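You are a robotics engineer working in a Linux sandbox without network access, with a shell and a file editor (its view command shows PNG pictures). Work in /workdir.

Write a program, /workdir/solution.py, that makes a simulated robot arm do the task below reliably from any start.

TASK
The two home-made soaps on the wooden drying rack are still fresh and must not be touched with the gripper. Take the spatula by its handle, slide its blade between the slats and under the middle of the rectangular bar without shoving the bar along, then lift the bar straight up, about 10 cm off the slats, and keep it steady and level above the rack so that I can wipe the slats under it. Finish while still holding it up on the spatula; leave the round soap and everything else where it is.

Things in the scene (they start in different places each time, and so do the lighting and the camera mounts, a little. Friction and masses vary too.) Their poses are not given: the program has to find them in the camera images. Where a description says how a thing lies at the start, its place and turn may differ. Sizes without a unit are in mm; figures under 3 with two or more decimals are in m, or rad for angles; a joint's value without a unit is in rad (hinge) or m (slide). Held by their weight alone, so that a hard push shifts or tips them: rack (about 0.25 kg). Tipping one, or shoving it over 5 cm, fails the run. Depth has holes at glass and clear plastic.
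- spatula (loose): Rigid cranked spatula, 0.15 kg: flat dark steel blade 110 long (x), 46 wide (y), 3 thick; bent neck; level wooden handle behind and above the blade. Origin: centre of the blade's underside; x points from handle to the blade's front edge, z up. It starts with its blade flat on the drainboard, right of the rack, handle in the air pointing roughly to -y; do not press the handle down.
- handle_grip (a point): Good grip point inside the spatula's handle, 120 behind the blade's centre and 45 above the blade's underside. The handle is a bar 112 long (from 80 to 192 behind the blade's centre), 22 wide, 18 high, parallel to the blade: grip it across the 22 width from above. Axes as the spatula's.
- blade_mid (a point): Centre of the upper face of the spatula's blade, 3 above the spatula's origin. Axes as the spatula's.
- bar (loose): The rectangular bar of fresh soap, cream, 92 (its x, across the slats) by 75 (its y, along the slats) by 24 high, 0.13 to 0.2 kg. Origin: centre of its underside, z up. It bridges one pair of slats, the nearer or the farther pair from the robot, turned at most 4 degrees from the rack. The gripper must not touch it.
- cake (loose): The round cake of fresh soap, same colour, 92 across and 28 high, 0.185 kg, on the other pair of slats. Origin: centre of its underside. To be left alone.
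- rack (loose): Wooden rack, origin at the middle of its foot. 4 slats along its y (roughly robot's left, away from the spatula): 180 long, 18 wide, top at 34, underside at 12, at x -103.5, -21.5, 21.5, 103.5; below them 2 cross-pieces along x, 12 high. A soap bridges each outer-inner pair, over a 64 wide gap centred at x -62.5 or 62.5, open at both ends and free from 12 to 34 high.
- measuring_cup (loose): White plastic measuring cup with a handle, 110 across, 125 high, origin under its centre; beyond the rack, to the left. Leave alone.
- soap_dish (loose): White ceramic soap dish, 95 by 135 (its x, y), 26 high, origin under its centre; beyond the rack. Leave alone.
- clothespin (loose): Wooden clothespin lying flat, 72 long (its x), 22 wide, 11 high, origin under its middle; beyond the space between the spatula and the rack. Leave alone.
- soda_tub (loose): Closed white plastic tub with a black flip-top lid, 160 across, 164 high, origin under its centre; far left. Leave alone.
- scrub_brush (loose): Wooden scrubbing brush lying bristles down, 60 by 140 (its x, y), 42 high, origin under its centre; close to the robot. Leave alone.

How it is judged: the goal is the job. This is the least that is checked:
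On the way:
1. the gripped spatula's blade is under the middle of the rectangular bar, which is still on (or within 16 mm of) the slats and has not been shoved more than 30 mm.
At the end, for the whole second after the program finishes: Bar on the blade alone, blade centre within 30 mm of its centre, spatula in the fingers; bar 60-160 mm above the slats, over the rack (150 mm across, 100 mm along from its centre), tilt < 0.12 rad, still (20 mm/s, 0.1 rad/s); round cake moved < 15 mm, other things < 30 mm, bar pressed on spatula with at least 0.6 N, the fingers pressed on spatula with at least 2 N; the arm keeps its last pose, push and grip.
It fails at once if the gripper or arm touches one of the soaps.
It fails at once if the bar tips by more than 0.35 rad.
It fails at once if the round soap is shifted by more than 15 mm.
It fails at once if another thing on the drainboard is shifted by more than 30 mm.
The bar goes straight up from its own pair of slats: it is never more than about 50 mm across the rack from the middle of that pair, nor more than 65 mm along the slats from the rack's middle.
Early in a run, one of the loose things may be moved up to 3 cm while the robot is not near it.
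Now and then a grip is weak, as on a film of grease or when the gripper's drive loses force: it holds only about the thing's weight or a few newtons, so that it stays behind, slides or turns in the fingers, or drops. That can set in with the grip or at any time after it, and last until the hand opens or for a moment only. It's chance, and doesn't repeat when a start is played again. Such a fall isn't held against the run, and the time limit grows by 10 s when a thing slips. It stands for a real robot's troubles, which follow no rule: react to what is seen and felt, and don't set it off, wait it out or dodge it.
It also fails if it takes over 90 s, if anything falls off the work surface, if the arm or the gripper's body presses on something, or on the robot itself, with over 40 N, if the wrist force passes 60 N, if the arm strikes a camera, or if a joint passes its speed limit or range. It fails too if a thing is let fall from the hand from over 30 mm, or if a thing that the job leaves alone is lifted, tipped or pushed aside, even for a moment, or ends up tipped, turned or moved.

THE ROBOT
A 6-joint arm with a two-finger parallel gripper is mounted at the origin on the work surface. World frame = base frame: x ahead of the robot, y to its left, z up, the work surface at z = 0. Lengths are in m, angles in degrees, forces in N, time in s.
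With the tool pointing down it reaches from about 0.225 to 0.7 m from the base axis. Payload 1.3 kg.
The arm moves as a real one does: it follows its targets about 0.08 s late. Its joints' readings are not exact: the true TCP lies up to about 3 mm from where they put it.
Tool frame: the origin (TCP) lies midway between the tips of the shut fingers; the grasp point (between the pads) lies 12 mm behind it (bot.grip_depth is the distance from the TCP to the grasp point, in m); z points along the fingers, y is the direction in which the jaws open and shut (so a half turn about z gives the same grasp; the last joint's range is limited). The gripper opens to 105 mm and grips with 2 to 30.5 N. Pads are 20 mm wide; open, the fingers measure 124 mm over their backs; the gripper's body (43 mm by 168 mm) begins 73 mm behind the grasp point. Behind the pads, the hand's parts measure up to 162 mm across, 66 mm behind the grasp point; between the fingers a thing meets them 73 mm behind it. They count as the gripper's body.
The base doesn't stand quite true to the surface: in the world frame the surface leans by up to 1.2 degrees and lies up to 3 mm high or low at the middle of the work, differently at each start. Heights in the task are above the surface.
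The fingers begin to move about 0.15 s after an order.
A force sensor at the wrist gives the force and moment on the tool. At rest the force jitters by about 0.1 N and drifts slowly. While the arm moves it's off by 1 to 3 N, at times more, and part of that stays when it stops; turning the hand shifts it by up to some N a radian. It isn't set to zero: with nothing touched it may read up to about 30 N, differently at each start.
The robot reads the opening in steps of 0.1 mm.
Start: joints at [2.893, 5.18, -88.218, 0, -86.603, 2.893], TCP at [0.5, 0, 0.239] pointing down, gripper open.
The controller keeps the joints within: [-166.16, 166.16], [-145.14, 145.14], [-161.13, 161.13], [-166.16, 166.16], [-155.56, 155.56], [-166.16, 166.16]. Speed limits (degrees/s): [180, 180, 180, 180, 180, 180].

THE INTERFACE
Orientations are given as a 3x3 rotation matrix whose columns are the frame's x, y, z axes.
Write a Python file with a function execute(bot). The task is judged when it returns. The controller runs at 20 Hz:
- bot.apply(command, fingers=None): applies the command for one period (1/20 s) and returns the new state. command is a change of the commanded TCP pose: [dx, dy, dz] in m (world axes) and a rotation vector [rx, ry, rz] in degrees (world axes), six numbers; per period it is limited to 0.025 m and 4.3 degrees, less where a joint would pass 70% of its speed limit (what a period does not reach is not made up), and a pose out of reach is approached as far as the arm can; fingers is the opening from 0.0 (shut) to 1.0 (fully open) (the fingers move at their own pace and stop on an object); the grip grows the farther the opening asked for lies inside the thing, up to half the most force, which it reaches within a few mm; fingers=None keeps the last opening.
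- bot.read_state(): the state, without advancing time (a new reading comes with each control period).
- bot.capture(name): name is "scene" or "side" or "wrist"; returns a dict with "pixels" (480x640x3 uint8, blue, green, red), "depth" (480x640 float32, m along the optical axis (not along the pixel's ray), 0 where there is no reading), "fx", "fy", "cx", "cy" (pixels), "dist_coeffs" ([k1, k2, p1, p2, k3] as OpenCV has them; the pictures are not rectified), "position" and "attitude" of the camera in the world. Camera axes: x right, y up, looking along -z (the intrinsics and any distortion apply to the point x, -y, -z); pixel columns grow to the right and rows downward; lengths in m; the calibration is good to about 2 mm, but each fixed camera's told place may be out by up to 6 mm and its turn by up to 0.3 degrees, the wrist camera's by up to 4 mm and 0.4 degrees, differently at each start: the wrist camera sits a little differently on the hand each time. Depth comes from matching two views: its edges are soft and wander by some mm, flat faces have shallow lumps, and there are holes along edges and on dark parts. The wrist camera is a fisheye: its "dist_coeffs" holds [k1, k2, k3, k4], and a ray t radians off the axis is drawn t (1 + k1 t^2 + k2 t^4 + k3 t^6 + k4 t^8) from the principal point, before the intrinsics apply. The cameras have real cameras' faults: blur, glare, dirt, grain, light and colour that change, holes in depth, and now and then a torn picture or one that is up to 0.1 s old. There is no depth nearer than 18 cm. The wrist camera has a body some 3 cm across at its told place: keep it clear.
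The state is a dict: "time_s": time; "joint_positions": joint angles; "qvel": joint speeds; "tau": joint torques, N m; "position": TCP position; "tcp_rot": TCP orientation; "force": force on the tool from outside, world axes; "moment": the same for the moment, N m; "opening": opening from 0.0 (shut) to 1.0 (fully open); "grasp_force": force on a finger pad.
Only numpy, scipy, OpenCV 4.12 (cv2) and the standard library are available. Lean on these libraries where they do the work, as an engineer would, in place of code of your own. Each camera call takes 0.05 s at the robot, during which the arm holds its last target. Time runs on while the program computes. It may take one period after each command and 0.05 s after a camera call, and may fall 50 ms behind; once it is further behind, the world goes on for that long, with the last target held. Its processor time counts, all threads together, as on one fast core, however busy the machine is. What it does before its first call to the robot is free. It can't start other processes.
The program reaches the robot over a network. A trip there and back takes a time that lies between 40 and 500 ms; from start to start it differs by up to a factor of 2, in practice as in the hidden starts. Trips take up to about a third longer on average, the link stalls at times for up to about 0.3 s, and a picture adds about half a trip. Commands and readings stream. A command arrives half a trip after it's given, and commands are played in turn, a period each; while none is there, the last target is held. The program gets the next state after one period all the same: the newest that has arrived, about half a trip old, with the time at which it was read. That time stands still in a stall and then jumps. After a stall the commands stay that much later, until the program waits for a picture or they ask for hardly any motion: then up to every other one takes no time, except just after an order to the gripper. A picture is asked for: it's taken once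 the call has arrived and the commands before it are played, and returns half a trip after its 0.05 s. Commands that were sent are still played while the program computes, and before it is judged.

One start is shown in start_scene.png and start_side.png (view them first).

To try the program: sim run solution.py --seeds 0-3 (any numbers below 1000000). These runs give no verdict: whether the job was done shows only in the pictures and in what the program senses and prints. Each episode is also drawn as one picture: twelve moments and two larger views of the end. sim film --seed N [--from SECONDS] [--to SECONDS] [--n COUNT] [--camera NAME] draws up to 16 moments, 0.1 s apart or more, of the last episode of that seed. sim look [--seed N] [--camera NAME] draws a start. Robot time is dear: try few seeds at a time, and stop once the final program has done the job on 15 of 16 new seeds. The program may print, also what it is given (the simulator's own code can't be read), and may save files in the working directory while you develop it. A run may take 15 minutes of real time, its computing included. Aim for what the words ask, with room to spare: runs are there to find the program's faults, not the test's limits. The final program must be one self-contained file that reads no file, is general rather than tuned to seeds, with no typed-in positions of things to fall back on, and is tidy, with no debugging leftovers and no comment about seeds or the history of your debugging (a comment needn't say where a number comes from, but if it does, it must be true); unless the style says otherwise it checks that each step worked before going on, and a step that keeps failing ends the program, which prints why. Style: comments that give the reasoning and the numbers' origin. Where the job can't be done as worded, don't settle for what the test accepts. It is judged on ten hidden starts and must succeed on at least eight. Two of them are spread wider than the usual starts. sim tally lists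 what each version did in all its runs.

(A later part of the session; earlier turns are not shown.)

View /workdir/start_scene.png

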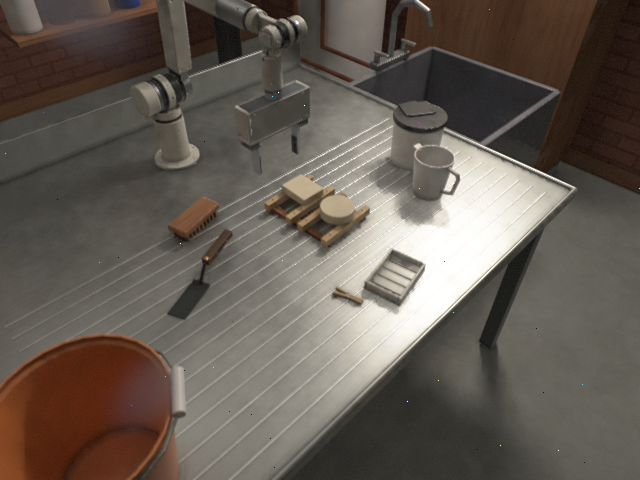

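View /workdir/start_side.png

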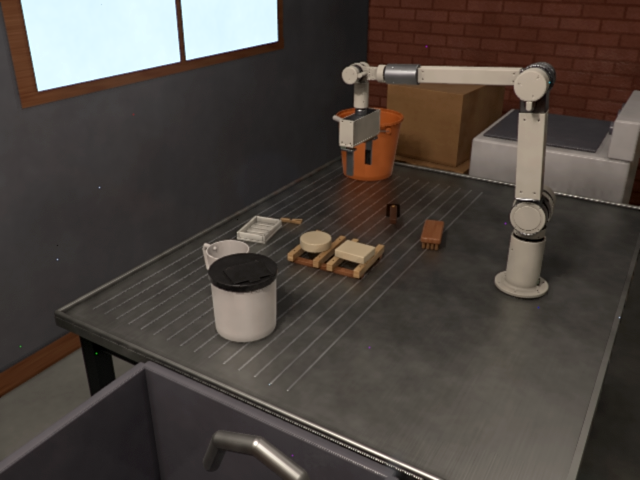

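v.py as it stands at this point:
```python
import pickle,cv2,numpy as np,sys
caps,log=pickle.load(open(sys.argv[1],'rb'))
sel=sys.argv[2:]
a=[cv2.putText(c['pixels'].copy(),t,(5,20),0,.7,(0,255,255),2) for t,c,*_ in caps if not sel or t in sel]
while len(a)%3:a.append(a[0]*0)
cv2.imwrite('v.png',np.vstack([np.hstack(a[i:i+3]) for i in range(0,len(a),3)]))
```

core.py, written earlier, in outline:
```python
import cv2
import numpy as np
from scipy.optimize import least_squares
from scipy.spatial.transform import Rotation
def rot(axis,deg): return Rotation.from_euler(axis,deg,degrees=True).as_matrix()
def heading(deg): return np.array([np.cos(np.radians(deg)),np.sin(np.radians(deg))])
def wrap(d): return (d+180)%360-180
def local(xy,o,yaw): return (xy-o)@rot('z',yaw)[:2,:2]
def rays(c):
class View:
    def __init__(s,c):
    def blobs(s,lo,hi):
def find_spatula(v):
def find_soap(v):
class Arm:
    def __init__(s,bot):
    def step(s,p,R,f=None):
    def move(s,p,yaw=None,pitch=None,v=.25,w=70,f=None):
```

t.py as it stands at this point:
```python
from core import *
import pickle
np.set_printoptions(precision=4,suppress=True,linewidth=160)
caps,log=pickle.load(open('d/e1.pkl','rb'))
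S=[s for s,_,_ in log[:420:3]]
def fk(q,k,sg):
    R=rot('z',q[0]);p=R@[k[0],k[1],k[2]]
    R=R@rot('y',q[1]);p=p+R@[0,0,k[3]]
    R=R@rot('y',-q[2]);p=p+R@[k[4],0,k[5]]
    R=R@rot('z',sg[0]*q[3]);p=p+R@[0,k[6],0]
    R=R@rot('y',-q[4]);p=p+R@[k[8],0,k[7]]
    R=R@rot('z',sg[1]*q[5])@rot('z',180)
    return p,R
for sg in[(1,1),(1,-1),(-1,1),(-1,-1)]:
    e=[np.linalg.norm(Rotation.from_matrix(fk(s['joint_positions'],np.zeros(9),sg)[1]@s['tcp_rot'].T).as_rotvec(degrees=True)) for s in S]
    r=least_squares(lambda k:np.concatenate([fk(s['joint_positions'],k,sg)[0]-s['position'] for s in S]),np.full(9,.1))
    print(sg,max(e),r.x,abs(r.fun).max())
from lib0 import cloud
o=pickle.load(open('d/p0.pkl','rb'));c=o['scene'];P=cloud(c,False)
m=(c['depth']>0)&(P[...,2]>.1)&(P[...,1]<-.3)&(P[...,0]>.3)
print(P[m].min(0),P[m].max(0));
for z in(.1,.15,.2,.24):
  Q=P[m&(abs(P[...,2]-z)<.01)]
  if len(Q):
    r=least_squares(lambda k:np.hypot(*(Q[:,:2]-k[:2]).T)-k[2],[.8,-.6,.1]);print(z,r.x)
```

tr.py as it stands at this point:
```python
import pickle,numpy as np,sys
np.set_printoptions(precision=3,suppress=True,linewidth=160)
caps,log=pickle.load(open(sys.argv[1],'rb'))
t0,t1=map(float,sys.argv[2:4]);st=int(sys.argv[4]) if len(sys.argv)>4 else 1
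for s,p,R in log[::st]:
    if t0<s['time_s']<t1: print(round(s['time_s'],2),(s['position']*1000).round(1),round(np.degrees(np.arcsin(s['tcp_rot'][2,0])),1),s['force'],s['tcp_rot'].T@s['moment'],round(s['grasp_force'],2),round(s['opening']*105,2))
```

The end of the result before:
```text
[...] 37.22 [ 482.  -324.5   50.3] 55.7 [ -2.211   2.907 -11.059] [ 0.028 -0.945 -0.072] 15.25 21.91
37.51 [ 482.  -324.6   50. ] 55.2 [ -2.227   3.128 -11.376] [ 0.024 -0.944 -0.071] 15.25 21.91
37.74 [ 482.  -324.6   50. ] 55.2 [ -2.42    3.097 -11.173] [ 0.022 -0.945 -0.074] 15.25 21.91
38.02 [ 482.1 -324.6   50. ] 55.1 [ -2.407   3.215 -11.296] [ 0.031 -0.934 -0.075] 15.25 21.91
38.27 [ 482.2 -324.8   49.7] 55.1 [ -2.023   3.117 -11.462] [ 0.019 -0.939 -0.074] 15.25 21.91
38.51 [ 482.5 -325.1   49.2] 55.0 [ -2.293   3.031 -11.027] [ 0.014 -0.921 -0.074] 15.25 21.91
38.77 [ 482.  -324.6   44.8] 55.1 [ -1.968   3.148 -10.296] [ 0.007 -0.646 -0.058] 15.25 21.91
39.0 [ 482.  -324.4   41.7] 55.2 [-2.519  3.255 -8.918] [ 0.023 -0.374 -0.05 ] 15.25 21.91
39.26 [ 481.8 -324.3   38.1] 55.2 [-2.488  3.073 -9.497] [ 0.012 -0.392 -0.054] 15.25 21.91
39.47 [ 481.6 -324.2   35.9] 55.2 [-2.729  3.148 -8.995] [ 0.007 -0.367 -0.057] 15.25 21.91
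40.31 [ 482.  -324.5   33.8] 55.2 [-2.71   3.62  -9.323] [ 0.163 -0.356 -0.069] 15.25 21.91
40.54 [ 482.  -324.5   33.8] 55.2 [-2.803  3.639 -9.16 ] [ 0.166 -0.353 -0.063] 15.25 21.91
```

```bash
cd /workdir; cat > exp.py <<'E'
import pickle
def execute(bot):
    np.set_printoptions(precision=3,suppress=True,linewidth=160)
    import os
    a=Arm(bot);caps=[];name=f"d/e{len(os.listdir('d'))}.pkl"
    def cap(tag,cam='wrist'):
        a.wait(.2);c=bot.capture(cam);s=bot.read_state();caps.append((tag,c,s,a.p,a.R))
        print(tag,round(s['time_s'],2),'F',s['force'],s['tcp_rot'].T@s['moment'],round(s['grasp_force'],2),round(s['opening']*105,1),s['joint_positions'].round(0));return c
    try:
        a.move([.44,-.1,.34],0,-12)
        v=View(cap('survey'))
        o,yaw=find_spatula(v);bar,cake=find_soap(v)
        g=o-heading(yaw)*.1
        a.move([*g,.14],yaw,-45,f=.4)
        v=View(cap('close'));o,y2=find_spatula(v);yaw+=wrap(y2-yaw);print(o,yaw)
        z0=o@v.k[:2]+v.k[2]-.0013
        b,gd,d=55,.110,.034
        c=np.array([*(o-heading(yaw)*gd),z0+.045]);R=rot('z',yaw)@rot('y',-b)@DOWN
        a.move(c+R[:,2]*d+[0,0,.03],yaw,-b,v=.12,w=35);cap('above')
        a.move(c+R[:,2]*d,v=.04);cap('down')
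        a.wait(.7,0.);cap('grip')
        a.move(a.p+[0,0,.09],v=.1);cap('lift')
        ry=wrap(2*(bar['yaw']))/2+90; off=gd-d*np.sin(np.radians(b)); zt=.045-d*np.cos(np.radians(b))
        z0=bar['c']@v.k[:2]+v.k[2]
        a.move([*(bar['c']-heading(ry)*(off+.12)),.12],ry,v=.15,w=50);v=View(cap('rack'));print(v.k)
        a.move([*(bar['c']-heading(ry)*(off+.12)),z0+zt+.022],v=.08);cap('low')
        a.move([*(bar['c']-heading(ry)*(off)),z0+zt+.022],v=.05);cap('in')
        a.move(a.p+[0,0,.025],v=.02);cap('up1')
        a.move(a.p+[0,0,.09],v=.05);cap('up2');a.wait(3);cap('up3');cap('ups','scene')
    finally:
        pickle.dump((caps,a.log),open(name,'wb'));print(name)
E
cat core.py exp.py > x.py; sim run x.py --seeds 0; python3 v.py d/e4.pkl
cat > sv.py <<'E'
import pickle,os
def execute(bot):
    a=Arm(bot)
    a.move([.46,-.08,.40],0,-14,f=1.);a.wait(.2)
    c=bot.capture('wrist');s=bot.read_state()
    os.makedirs('s',exist_ok=True);n=f"s/s{len(os.listdir('s'))}_{os.getpid()}.pkl"
    pickle.dump((c,s),open(n,'wb'));print(n)
E
cat core.py sv.py > y.py; sim run y.py --seeds 1-12 | grep -v -e peaks -e printed
```

View /workdir/v.png

```text
seed 0: stopped at 4.64 s: the program stopped with an error, or used up its computing time (4.64 s)
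  peaks (forces smoothed over 0.04 s; joint_speed as a share of its limit): {'wrist_N': 1.16, 'joint_speed': 0.62}
  printed:
    Traceback (most recent call last):
      File "/workdir/x.py", line 94, in execute
        v=View(cap('close'));o,y2=find_spatula(v);yaw+=wrap(y2-yaw);print(o,yaw)
                             ^^^^
    TypeError: cannot unpack non-iterable NoneType object
    survey 1.62 F [  3.497   6.71  -10.575] [ 0.132 -0.098 -0.011] 0.0 105.0 [-11. -13. -93.   2. -87. -11.]
    spat 0.11315910339355469 0.02167547607421875 0.05372996075278668 [np.int64(160), np.int64(12)]
    {'c': array([ 0.466, -0.348]), 'L': np.float64(0.112), 'W': np.float64(0.021), 'yaw': np.float64(78.23), 'fill': np.float64(0.864), 'h': np.float64(0.054)}
    {'c': array([0.556, 0.097]), 'L': np.float64(0.093), 'W': np.float64(0.091), 'yaw': np.float64(82.702), 'fill': np.float64(0.786), 'h': np.float64(0.062)}
    {'c': array([0.678, 0.078]), 'L': np.float64(0.094), 'W': np.float64(0.079), 'yaw': np.float64(172.028), 'fill': np.float64(0.913), 'h': np.float64(0.058)}
    close 4.39 F [ -2.479   3.615 -10.383] [ 0.022 -0.556 -0.06 ] 0.0 42.0 [ -48.   41.  -62.   36. -104. -126.]
    d/e4.pkl
seed 0 drawn, picture: /workdir/pics/film_5_0.png
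1 run
seed 1: ran (3.27 s)
    s/s3_7388.pkl
seed 2: ran (3.34 s)
    s/s2_7389.pkl
seed 3: ran (3.08 s)
    s/s1_7396.pkl
seed 4: ran (3.05 s)
    s/s0_7391.pkl
seed 5: ran (3.21 s)
    s/s7_7609.pkl
seed 6: ran (3.21 s)
    s/s6_7611.pkl
seed 7: ran (3.19 s)
    s/s5_7615.pkl
seed 8: ran (3.21 s)
    s/s4_7618.pkl
seed 9: ran (3.12 s)
    s/s8_7829.pkl
seed 10: ran (3.17 s)
    s/s9_7832.pkl
seed 11: ran (3.18 s)
    s/s10_7835.pkl
seed 12: ran (3.17 s)
    s/s11_7838.pkl
seed 1 drawn, picture: /workdir/pics/film_17_1.png
seed 2 drawn, picture: /workdir/pics/film_17_2.png
seed 3 drawn, picture: /workdir/pics/film_17_3.png
seed 4 drawn, picture: /workdir/pics/film_17_4.png
seed 5 drawn, picture: /workdir/pics/film_17_5.png
seed 6 drawn, picture: /workdir/pics/film_17_6.png
seed 7 drawn, picture: /workdir/pics/film_17_7.png
seed 8 drawn, picture: /workdir/pics/film_17_8.png
seed 9 drawn, picture: /workdir/pics/film_17_9.png
seed 10 drawn, picture: /workdir/pics/film_17_10.png
seed 11 drawn, picture: /workdir/pics/film_17_11.png
seed 12 drawn, picture: /workdir/pics/film_17_12.png
12 run
```

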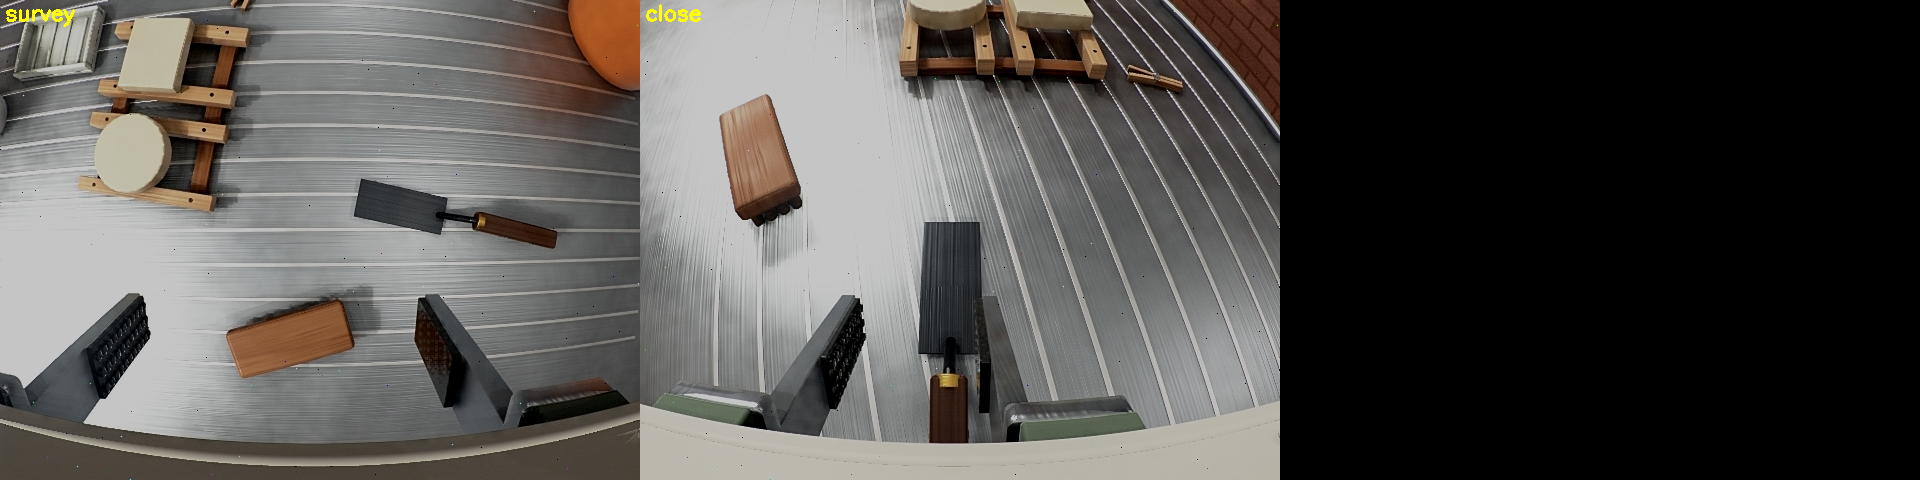

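```bash
cd /workdir; sed -i 's/a.move(\[\*g,.14\],yaw,-45,f=.4)/a.move([*g,.16],yaw,-12,f=.4)/' exp.py
cat core.py exp.py > x.py; sim run x.py --seeds 0; python3 v.py $(ls -t d/e*|head -1) above down grip lift rack low in up1 up2 up3 ups
cat > t.py <<'E'
from core import *
import pickle,glob,io,contextlib
np.set_printoptions(precision=3,suppress=True,linewidth=160)
ims=[]
for f in sorted(glob.glob('s/*'),key=lambda f:int(f.split('_')[1][:-4])):
    c,s=pickle.load(open(f,'rb'));v=View(c);ims.append(cv2.resize(c['pixels'],None,fx=.7,fy=.7))
    with contextlib.redirect_stdout(io.StringIO()): sp=find_spatula(v);bar,cake=find_soap(v)
    print(f,v.k,'spat',sp,'bar',bar and (bar['c'],round(wrap(2*bar['yaw'])/2,1)),'cake',cake and cake['c'])
cv2.imwrite('l.png',np.vstack([np.hstack(ims[i:i+4]) for i in range(0,12,4)]))
E
python3 t.py
```

View /workdir/v.png

View /workdir/l.png

```text
seed 0: ran (35.93 s, 0.06 s of it while the program computed)
  peaks (forces smoothed over 0.04 s; joint_speed as a share of its limit): {'wrist_N': 1.11, 'joint_speed': 0.52}
  printed:
    survey 1.62 F [  3.497   6.71  -10.575] [ 0.132 -0.098 -0.011] 0.0 105.0 [-11. -13. -93.   2. -87. -11.]
    spat 0.11315910339355469 0.02167547607421875 0.05372996075278668 [np.int64(160), np.int64(12)]
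    {'c': array([ 0.466, -0.348]), 'L': np.float64(0.112), 'W': np.float64(0.021), 'yaw': np.float64(78.23), 'fill': np.float64(0.864), 'h': np.float64(0.054)}
    {'c': array([0.556, 0.097]), 'L': np.float64(0.093), 'W': np.float64(0.091), 'yaw': np.float64(82.702), 'fill': np.float64(0.786), 'h': np.float64(0.062)}
    {'c': array([0.678, 0.078]), 'L': np.float64(0.094), 'W': np.float64(0.079), 'yaw': np.float64(172.028), 'fill': np.float64(0.913), 'h': np.float64(0.058)}
    close 4.33 F [ -2.441   3.717 -11.033] [ 0.001 -0.104  0.003] 0.0 42.0 [ -36.   23.  -77.   11.  -85. -116.]
    spat 0.11510400390625 0.022087656021118163 0.05379464045866433 [np.int64(469), np.int64(62)]
    [ 0.5   -0.234] 78.36982960110277
    above 7.16 F [-2.589  3.763 -9.93 ] [ 0.034 -0.65  -0.074] 0.0 42.0 [ -50.   55.  -57.   42. -105. -131.]
    down 9.17 F [-2.42   3.451 -9.85 ] [ 0.02  -0.651 -0.075] 0.0 42.0 [ -50.   57.  -57.   42. -103. -132.]
    grip 10.68 F [-2.496  3.597 -9.591] [ 0.071 -0.628 -0.074] 8.53 21.9 [ -50.   57.  -57.   41. -103. -132.]
    lift 12.93 F [ -2.283   3.61  -10.118] [ 0.02  -0.653 -0.063] 0.0 0.5 [ -50.   50.  -56.   43. -109. -127.]
    rack 16.4 F [ -2.786   3.072 -10.017] [ 0.027 -0.65  -0.068] 0.0 0.5 [ -29.   53.  -51.   51.  -98. -113.]
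    [-0.002  0.018  0.003]
    low 18.59 F [-2.551  2.902 -9.704] [ 0.019 -0.65  -0.074] 0.0 0.5 [ -29.   58.  -52.   50.  -95. -118.]
    in 23.22 F [-2.516  3.016 -9.874] [ 0.021 -0.652 -0.071] 0.0 0.5 [ -19.   51.  -62.   54.  -85. -116.]
    up1 26.12 F [-2.515  3.13  -9.782] [ 0.025 -0.645 -0.079] 0.0 0.5 [ -19.   49.  -62.   54.  -87. -114.]
    up2 29.86 F [ -2.475   3.459 -10.085] [ 0.029 -0.659 -0.075] 0.0 0.5 [ -19.   43.  -60.   54.  -92. -107.]
    up3 33.62 F [-2.721  3.534 -9.998] [ 0.025 -0.65  -0.076] 0.0 0.5 [ -19.   43.  -60.   54.  -92. -107.]
    ups 34.39 F [-2.634  3.274 -9.879] [ 0.024 -0.651 -0.068] 0.0 0.5 [ -19.   43.  -60.   54.  -92. -107.]
    d/e5.pkl
seed 0 drawn, picture: /workdir/pics/film_18_0.png
1 run
s/s3_7388.pkl [-0.019  0.006  0.009] spat (array([ 0.425, -0.117]), np.float64(144.0950598006878)) bar (array([0.669, 0.134]), 8.8) cake [0.541 0.126]
s/s2_7389.pkl [ 0.003  0.018 -0.007] spat (array([ 0.47 , -0.107]), np.float64(95.34514797386959)) bar (array([0.675, 0.217]), -12.3) cake [0.554 0.239]
s/s0_7391.pkl [-0.015  0.003  0.008] spat (array([ 0.633, -0.34 ]), np.float64(-106.66903202304962)) bar (array([0.639, 0.234]), -9.7) cake [0.513 0.249]
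s/s1_7396.pkl [ 0.017  0.015 -0.012] spat (array([ 0.649, -0.152]), np.float64(73.71473991939229)) bar (array([0.483, 0.176]), -1.1) cake None
s/s7_7609.pkl [-0.001  0.024 -0.003] spat (array([ 0.601, -0.318]), np.float64(-94.07646919267529)) bar (array([0.6  , 0.093]), -7.3) cake [0.727 0.102]
s/s6_7611.pkl [-0.017  0.012  0.013] spat (array([ 0.554, -0.062]), np.float64(53.05819859788306)) bar (array([0.59 , 0.071]), -3.6) cake [0.714 0.049]
s/s5_7615.pkl [ 0.004  0.02  -0.003] spat (array([ 0.447, -0.138]), np.float64(110.60782702712197)) bar (array([0.693, 0.163]), -2.6) cake [0.569 0.188]
s/s4_7618.pkl [-0.009  0.002  0.005] spat (array([ 0.533, -0.184]), np.float64(55.65106012411488)) bar (array([0.466, 0.218]), 5.5) cake [0.587 0.233]
s/s8_7829.pkl [-0.01  -0.002  0.007] spat (array([ 0.663, -0.27 ]), np.float64(-39.521839686449994)) bar (array([0.564, 0.188]), 8.7) cake [0.688 0.187]
s/s9_7832.pkl [-0.015  0.017  0.005] spat (array([ 0.541, -0.158]), np.float64(121.53021521529041)) bar (array([0.537, 0.08 ]), -5.4) cake [0.41  0.071]
s/s10_7835.pkl [ 0.006 -0.006 -0.01 ] spat (array([ 0.395, -0.402]), np.float64(-98.65475569415213)) bar (array([0.436, 0.23 ]), -13.1) cake [0.561 0.199]
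s/s11_7838.pkl [ 0.011  0.    -0.002] spat (array([ 0.546, -0.152]), np.float64(113.24418117099657)) bar (array([0.68 , 0.161]), -10.2) cake [0.553 0.158]
```

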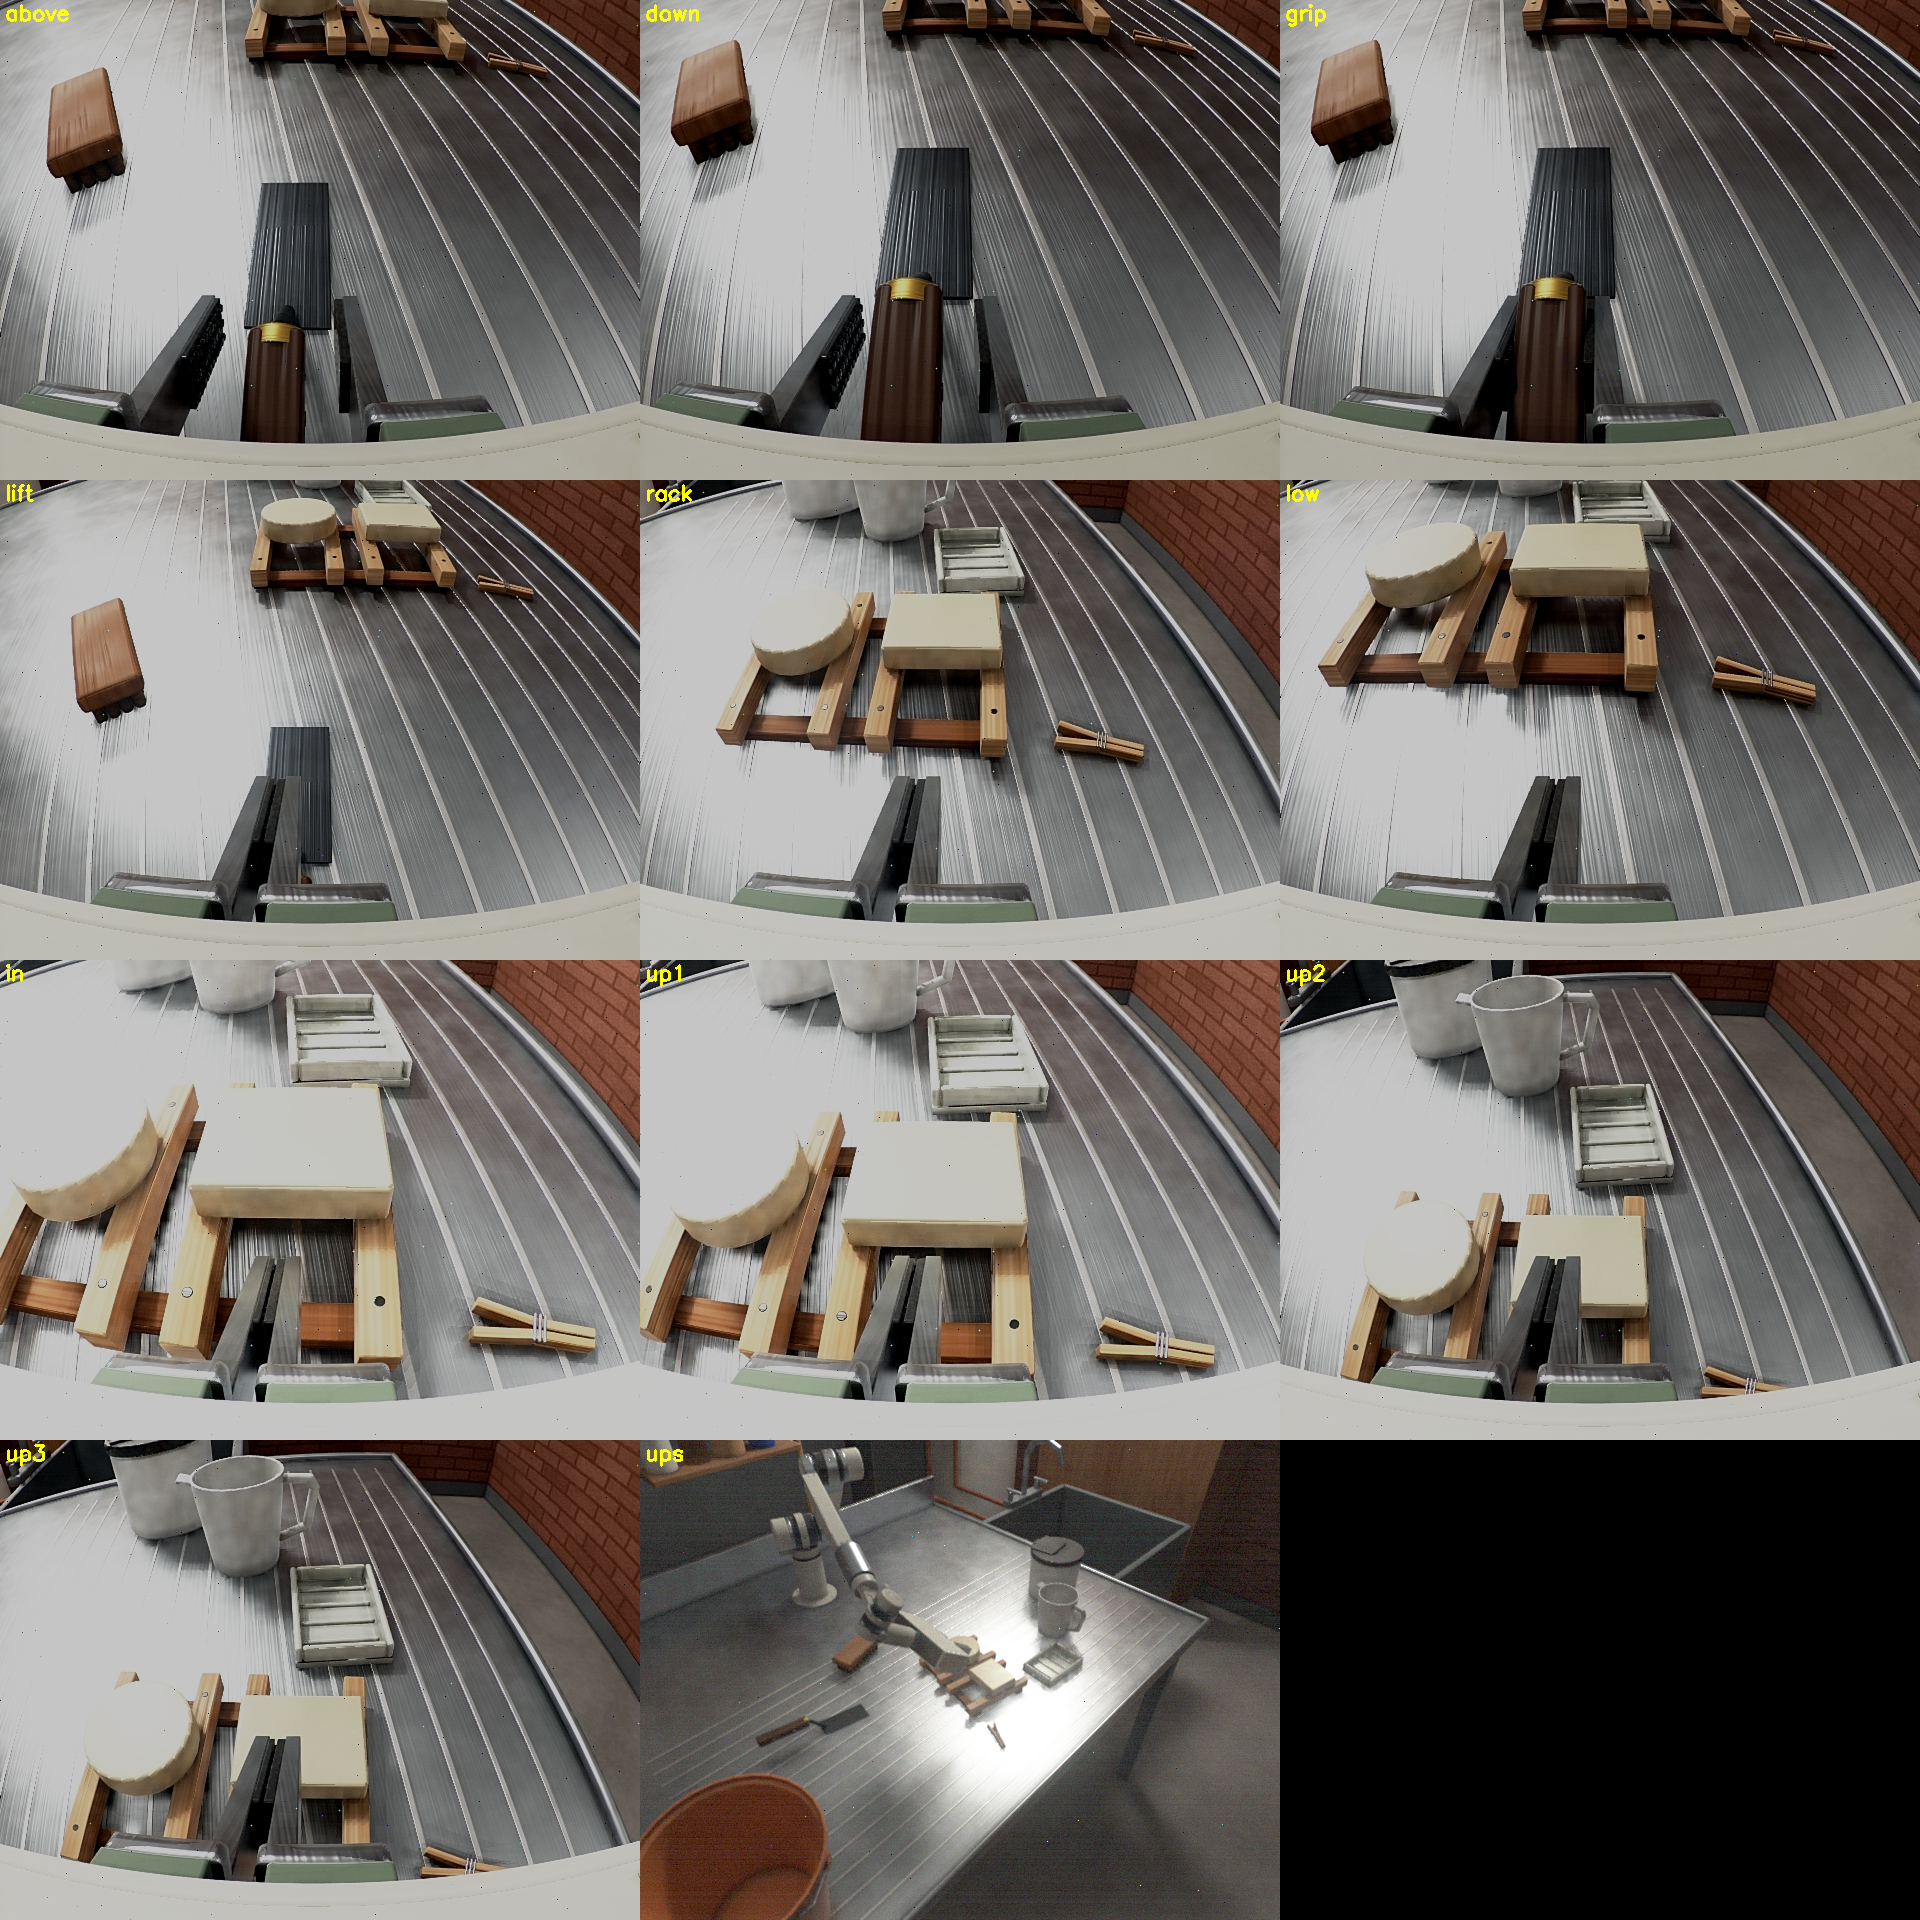

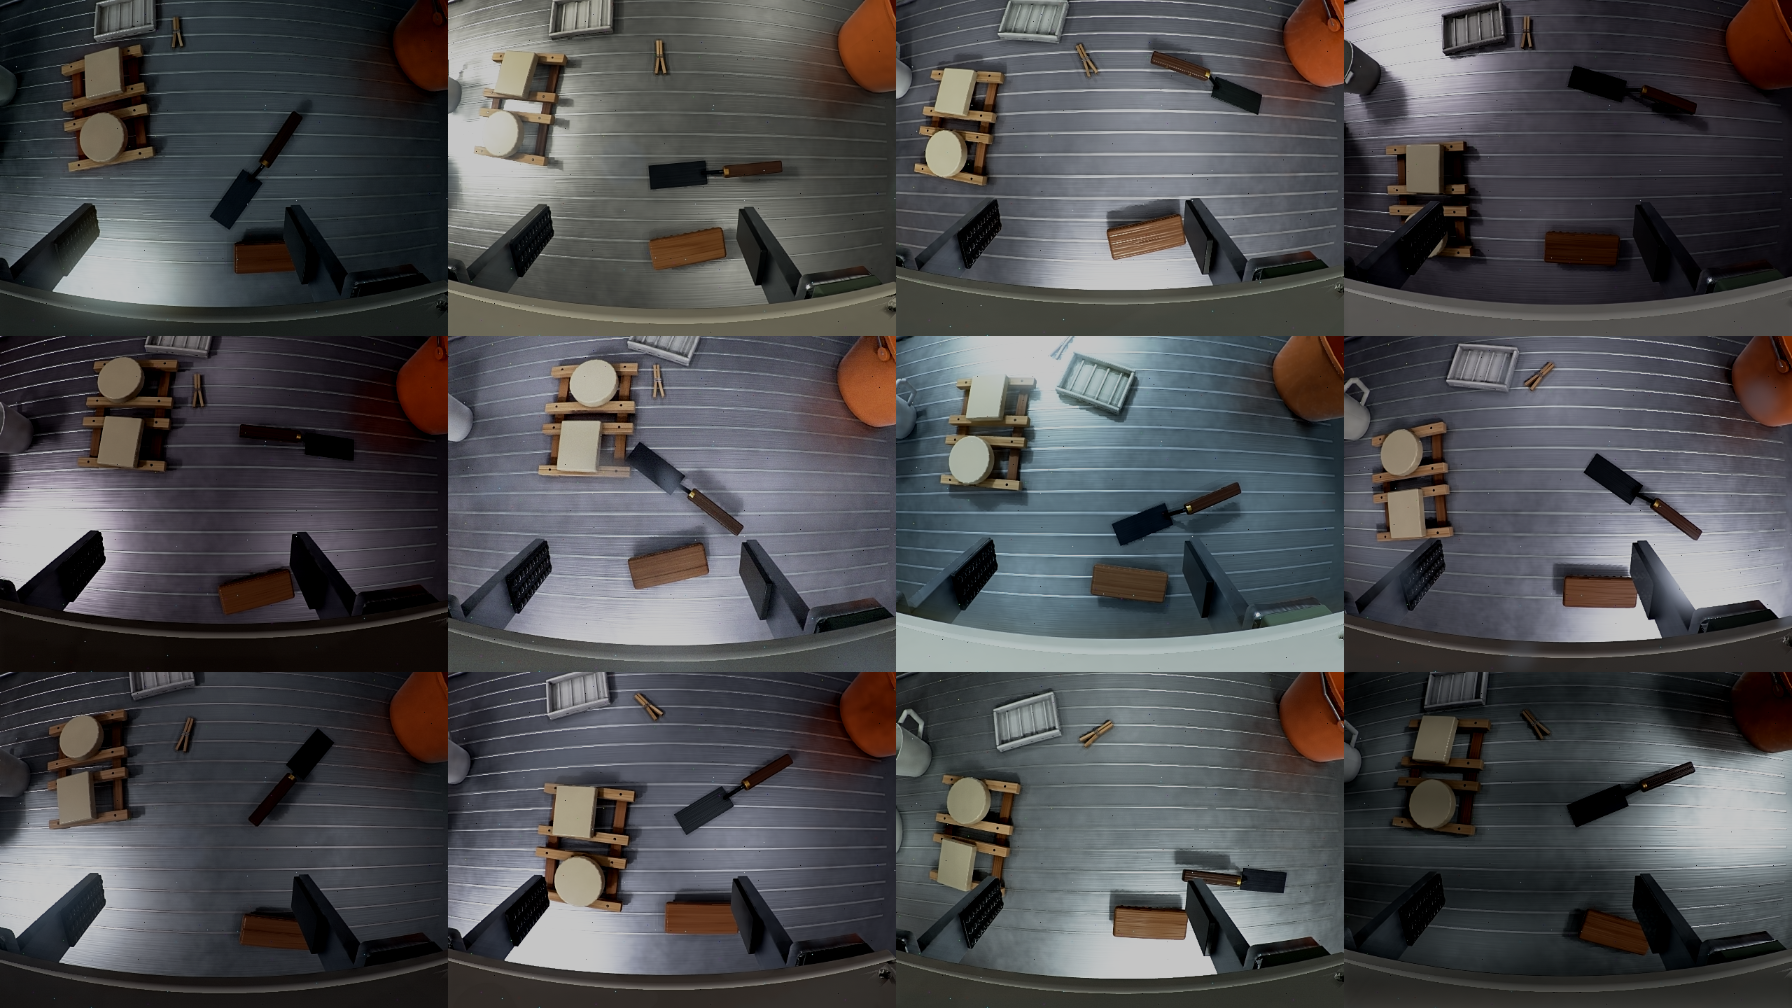

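```bash
cd /workdir; python3 tr.py d/e5.pkl 9.2 12.2 2; sim run x.py --seeds 0; python3 v.py $(ls -t d/e*|head -1) grip lift rack low in up1 up2 up3 ups
```

View /workdir/v.png

```text
9.27 [ 484.  -315.1   25. ] 55.2 [-2.242  3.492 -9.813] [ 0.033 -0.652 -0.077] 0.0 41.97
9.37 [ 484.  -315.1   25. ] 55.2 [-2.244  3.393 -9.979] [ 0.026 -0.643 -0.075] 0.0 41.97
9.45 [ 484.  -315.1   25. ] 55.2 [-2.381  3.481 -9.982] [ 0.029 -0.643 -0.074] 0.0 41.97
9.55 [ 484.  -315.1   25. ] 55.2 [-2.411  3.492 -9.827] [ 0.026 -0.648 -0.072] 0.0 41.97
9.67 [ 484.  -315.1   25. ] 55.2 [-2.64   3.352 -9.929] [ 0.024 -0.646 -0.074] 0.0 41.97
9.78 [ 484.  -315.1   25. ] 55.2 [-2.502  3.381 -9.779] [ 0.026 -0.644 -0.067] 0.0 35.71
9.85 [ 483.9 -315.1   25. ] 55.1 [-0.694  4.036 -9.52 ] [-0.023 -0.602 -0.104] 15.72 21.8
9.93 [ 483.9 -315.1   25. ] 55.1 [-2.5    3.478 -9.544] [ 0.003 -0.598 -0.062] 15.24 21.8
10.03 [ 483.9 -315.1   25. ] 55.1 [-2.374  3.419 -9.714] [ 0.015 -0.598 -0.063] 15.24 21.8
10.78 [ 483.9 -315.1   25. ] 55.1 [-2.636  3.339 -9.553] [ 0.064 -0.631 -0.077] 8.53 21.91
10.85 [ 483.9 -315.1   25. ] 55.1 [-2.625  3.539 -9.657] [ 0.064 -0.626 -0.078] 8.53 21.91
10.97 [ 483.9 -315.1   25. ] 55.1 [-2.677  3.554 -9.51 ] [ 0.068 -0.622 -0.075] 8.53 21.91
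11.07 [ 483.9 -315.1   25. ] 55.1 [-2.574  3.625 -9.622] [ 0.072 -0.632 -0.076] 8.53 21.91
11.18 [ 483.9 -315.1   25. ] 55.1 [-2.729  3.399 -9.7  ] [ 0.068 -0.632 -0.076] 8.53 21.91
11.28 [ 483.7 -315.    25. ] 55.2 [ -2.909   3.271 -10.515] [ 0.024 -0.769 -0.068] 8.53 21.91
11.38 [ 483.4 -314.9   28.7] 55.2 [ -2.736   3.33  -10.752] [ 0.039 -0.733 -0.078] 8.53 21.91
11.47 [ 483.8 -315.2   33.8] 55.2 [ -2.619   3.256 -12.095] [ 0.042 -0.758 -0.075] 8.53 21.91
11.56 [ 484.3 -315.6   41.3] 55.1 [ -2.91    3.284 -10.632] [ 0.043 -0.74  -0.059] 8.53 21.91
11.68 [ 484.4 -315.6   51.9] 55.1 [ -2.472   2.672 -10.265] [ 0.027 -0.749 -0.073] 8.53 21.8
11.78 [ 484.4 -315.5   60. ] 55.1 [-2.376  2.935 -9.727] [ 0.01  -0.656 -0.066] 0.0 10.9
11.87 [ 484.3 -315.2   68. ] 55.1 [ -3.452   3.13  -10.232] [ 0.031 -0.667 -0.07 ] 0.0 1.62
11.97 [ 484.1 -314.9   77.5] 55.1 [ -2.237   3.109 -10.597] [ 0.029 -0.66  -0.077] 0.0 0.46
12.0 [ 484.  -314.8   80.6] 55.2 [ -2.078   2.704 -10.664] [ 0.027 -0.664 -0.074] 0.0 0.46
12.12 [ 483.6 -314.2   90.6] 55.2 [-2.033  3.154 -9.811] [ 0.025 -0.653 -0.071] 0.0 0.46
seed 0: ran (35.93 s)
  peaks (forces smoothed over 0.04 s; joint_speed as a share of its limit): {'wrist_N': 3.28, 'joint_speed': 0.52}
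  printed:
    survey 1.62 F [  3.497   6.71  -10.575] [ 0.132 -0.098 -0.011] 0.0 105.0 [-11. -13. -93.   2. -87. -11.]
    spat 0.11315910339355469 0.02167547607421875 0.05372996075278668 [np.int64(160), np.int64(12)]
    {'c': array([ 0.466, -0.348]), 'L': np.float64(0.112), 'W': np.float64(0.021), 'yaw': np.float64(78.23), 'fill': np.float64(0.864), 'h': np.float64(0.054)}
    {'c': array([0.556, 0.097]), 'L': np.float64(0.093), 'W': np.float64(0.091), 'yaw': np.float64(82.702), 'fill': np.float64(0.786), 'h': np.float64(0.062)}
    {'c': array([0.678, 0.078]), 'L': np.float64(0.094), 'W': np.float64(0.079), 'yaw': np.float64(172.028), 'fill': np.float64(0.913), 'h': np.float64(0.058)}
    close 4.26 F [ -2.115   3.585 -10.717] [-0.006 -0.106 -0.001] 0.0 42.0 [ -36.   23.  -77.   11.  -85. -116.]
    spat 0.11343502807617188 0.021775957107543945 0.05380617569452474 [np.int64(445), np.int64(37)]
    [ 0.5   -0.235] 78.50635153915096
    above 7.16 F [ -2.568   3.742 -10.017] [ 0.032 -0.651 -0.074] 0.0 42.0 [ -50.   55.  -57.   42. -105. -131.]
    down 9.16 F [-2.338  3.504 -9.893] [ 0.027 -0.654 -0.076] 0.0 42.0 [ -50.   58.  -56.   41. -104. -133.]
    grip 10.68 F [-2.373  3.518 -9.55 ] [ 0.017 -0.614 -0.057] 15.25 21.8 [ -50.   58.  -56.   41. -104. -133.]
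    lift 12.92 F [ -2.296   3.555 -11.631] [ 0.015 -0.94  -0.075] 15.25 21.8 [ -50.   50.  -56.   43. -109. -127.]
    rack 16.4 F [ -2.778   3.085 -11.464] [ 0.032 -0.938 -0.071] 15.25 21.8 [ -29.   53.  -51.   51.  -98. -113.]
    [-0.001  0.018  0.003]
    low 18.59 F [ -2.592   2.92  -11.181] [ 0.025 -0.942 -0.072] 15.25 21.8 [ -29.   58.  -52.   50.  -95. -118.]
    in 23.23 F [ -2.622   3.112 -11.271] [ 0.027 -0.942 -0.072] 15.25 21.8 [ -19.   51.  -62.   54.  -85. -116.]
    up1 26.13 F [ -2.54    3.126 -12.959] [ 0.027 -1.264 -0.068] 15.25 21.8 [ -19.   49.  -62.   54.  -87. -114.]
    up2 29.85 F [ -2.457   3.563 -13.31 ] [ 0.032 -1.275 -0.071] 15.25 21.8 [ -19.   43.  -60.   54.  -92. -107.]
    up3 33.56 F [ -2.412   3.236 -12.924] [ 0.028 -1.268 -0.068] 15.25 21.8 [ -19.   43.  -60.   54.  -92. -107.]
    ups 34.39 F [ -2.615   3.348 -12.912] [ 0.03  -1.269 -0.068] 15.25 21.8 [ -19.   43.  -60.   54.  -92. -107.]
    d/e6.pkl
seed 0 drawn, picture: /workdir/pics/film_19_0.png
1 run
```

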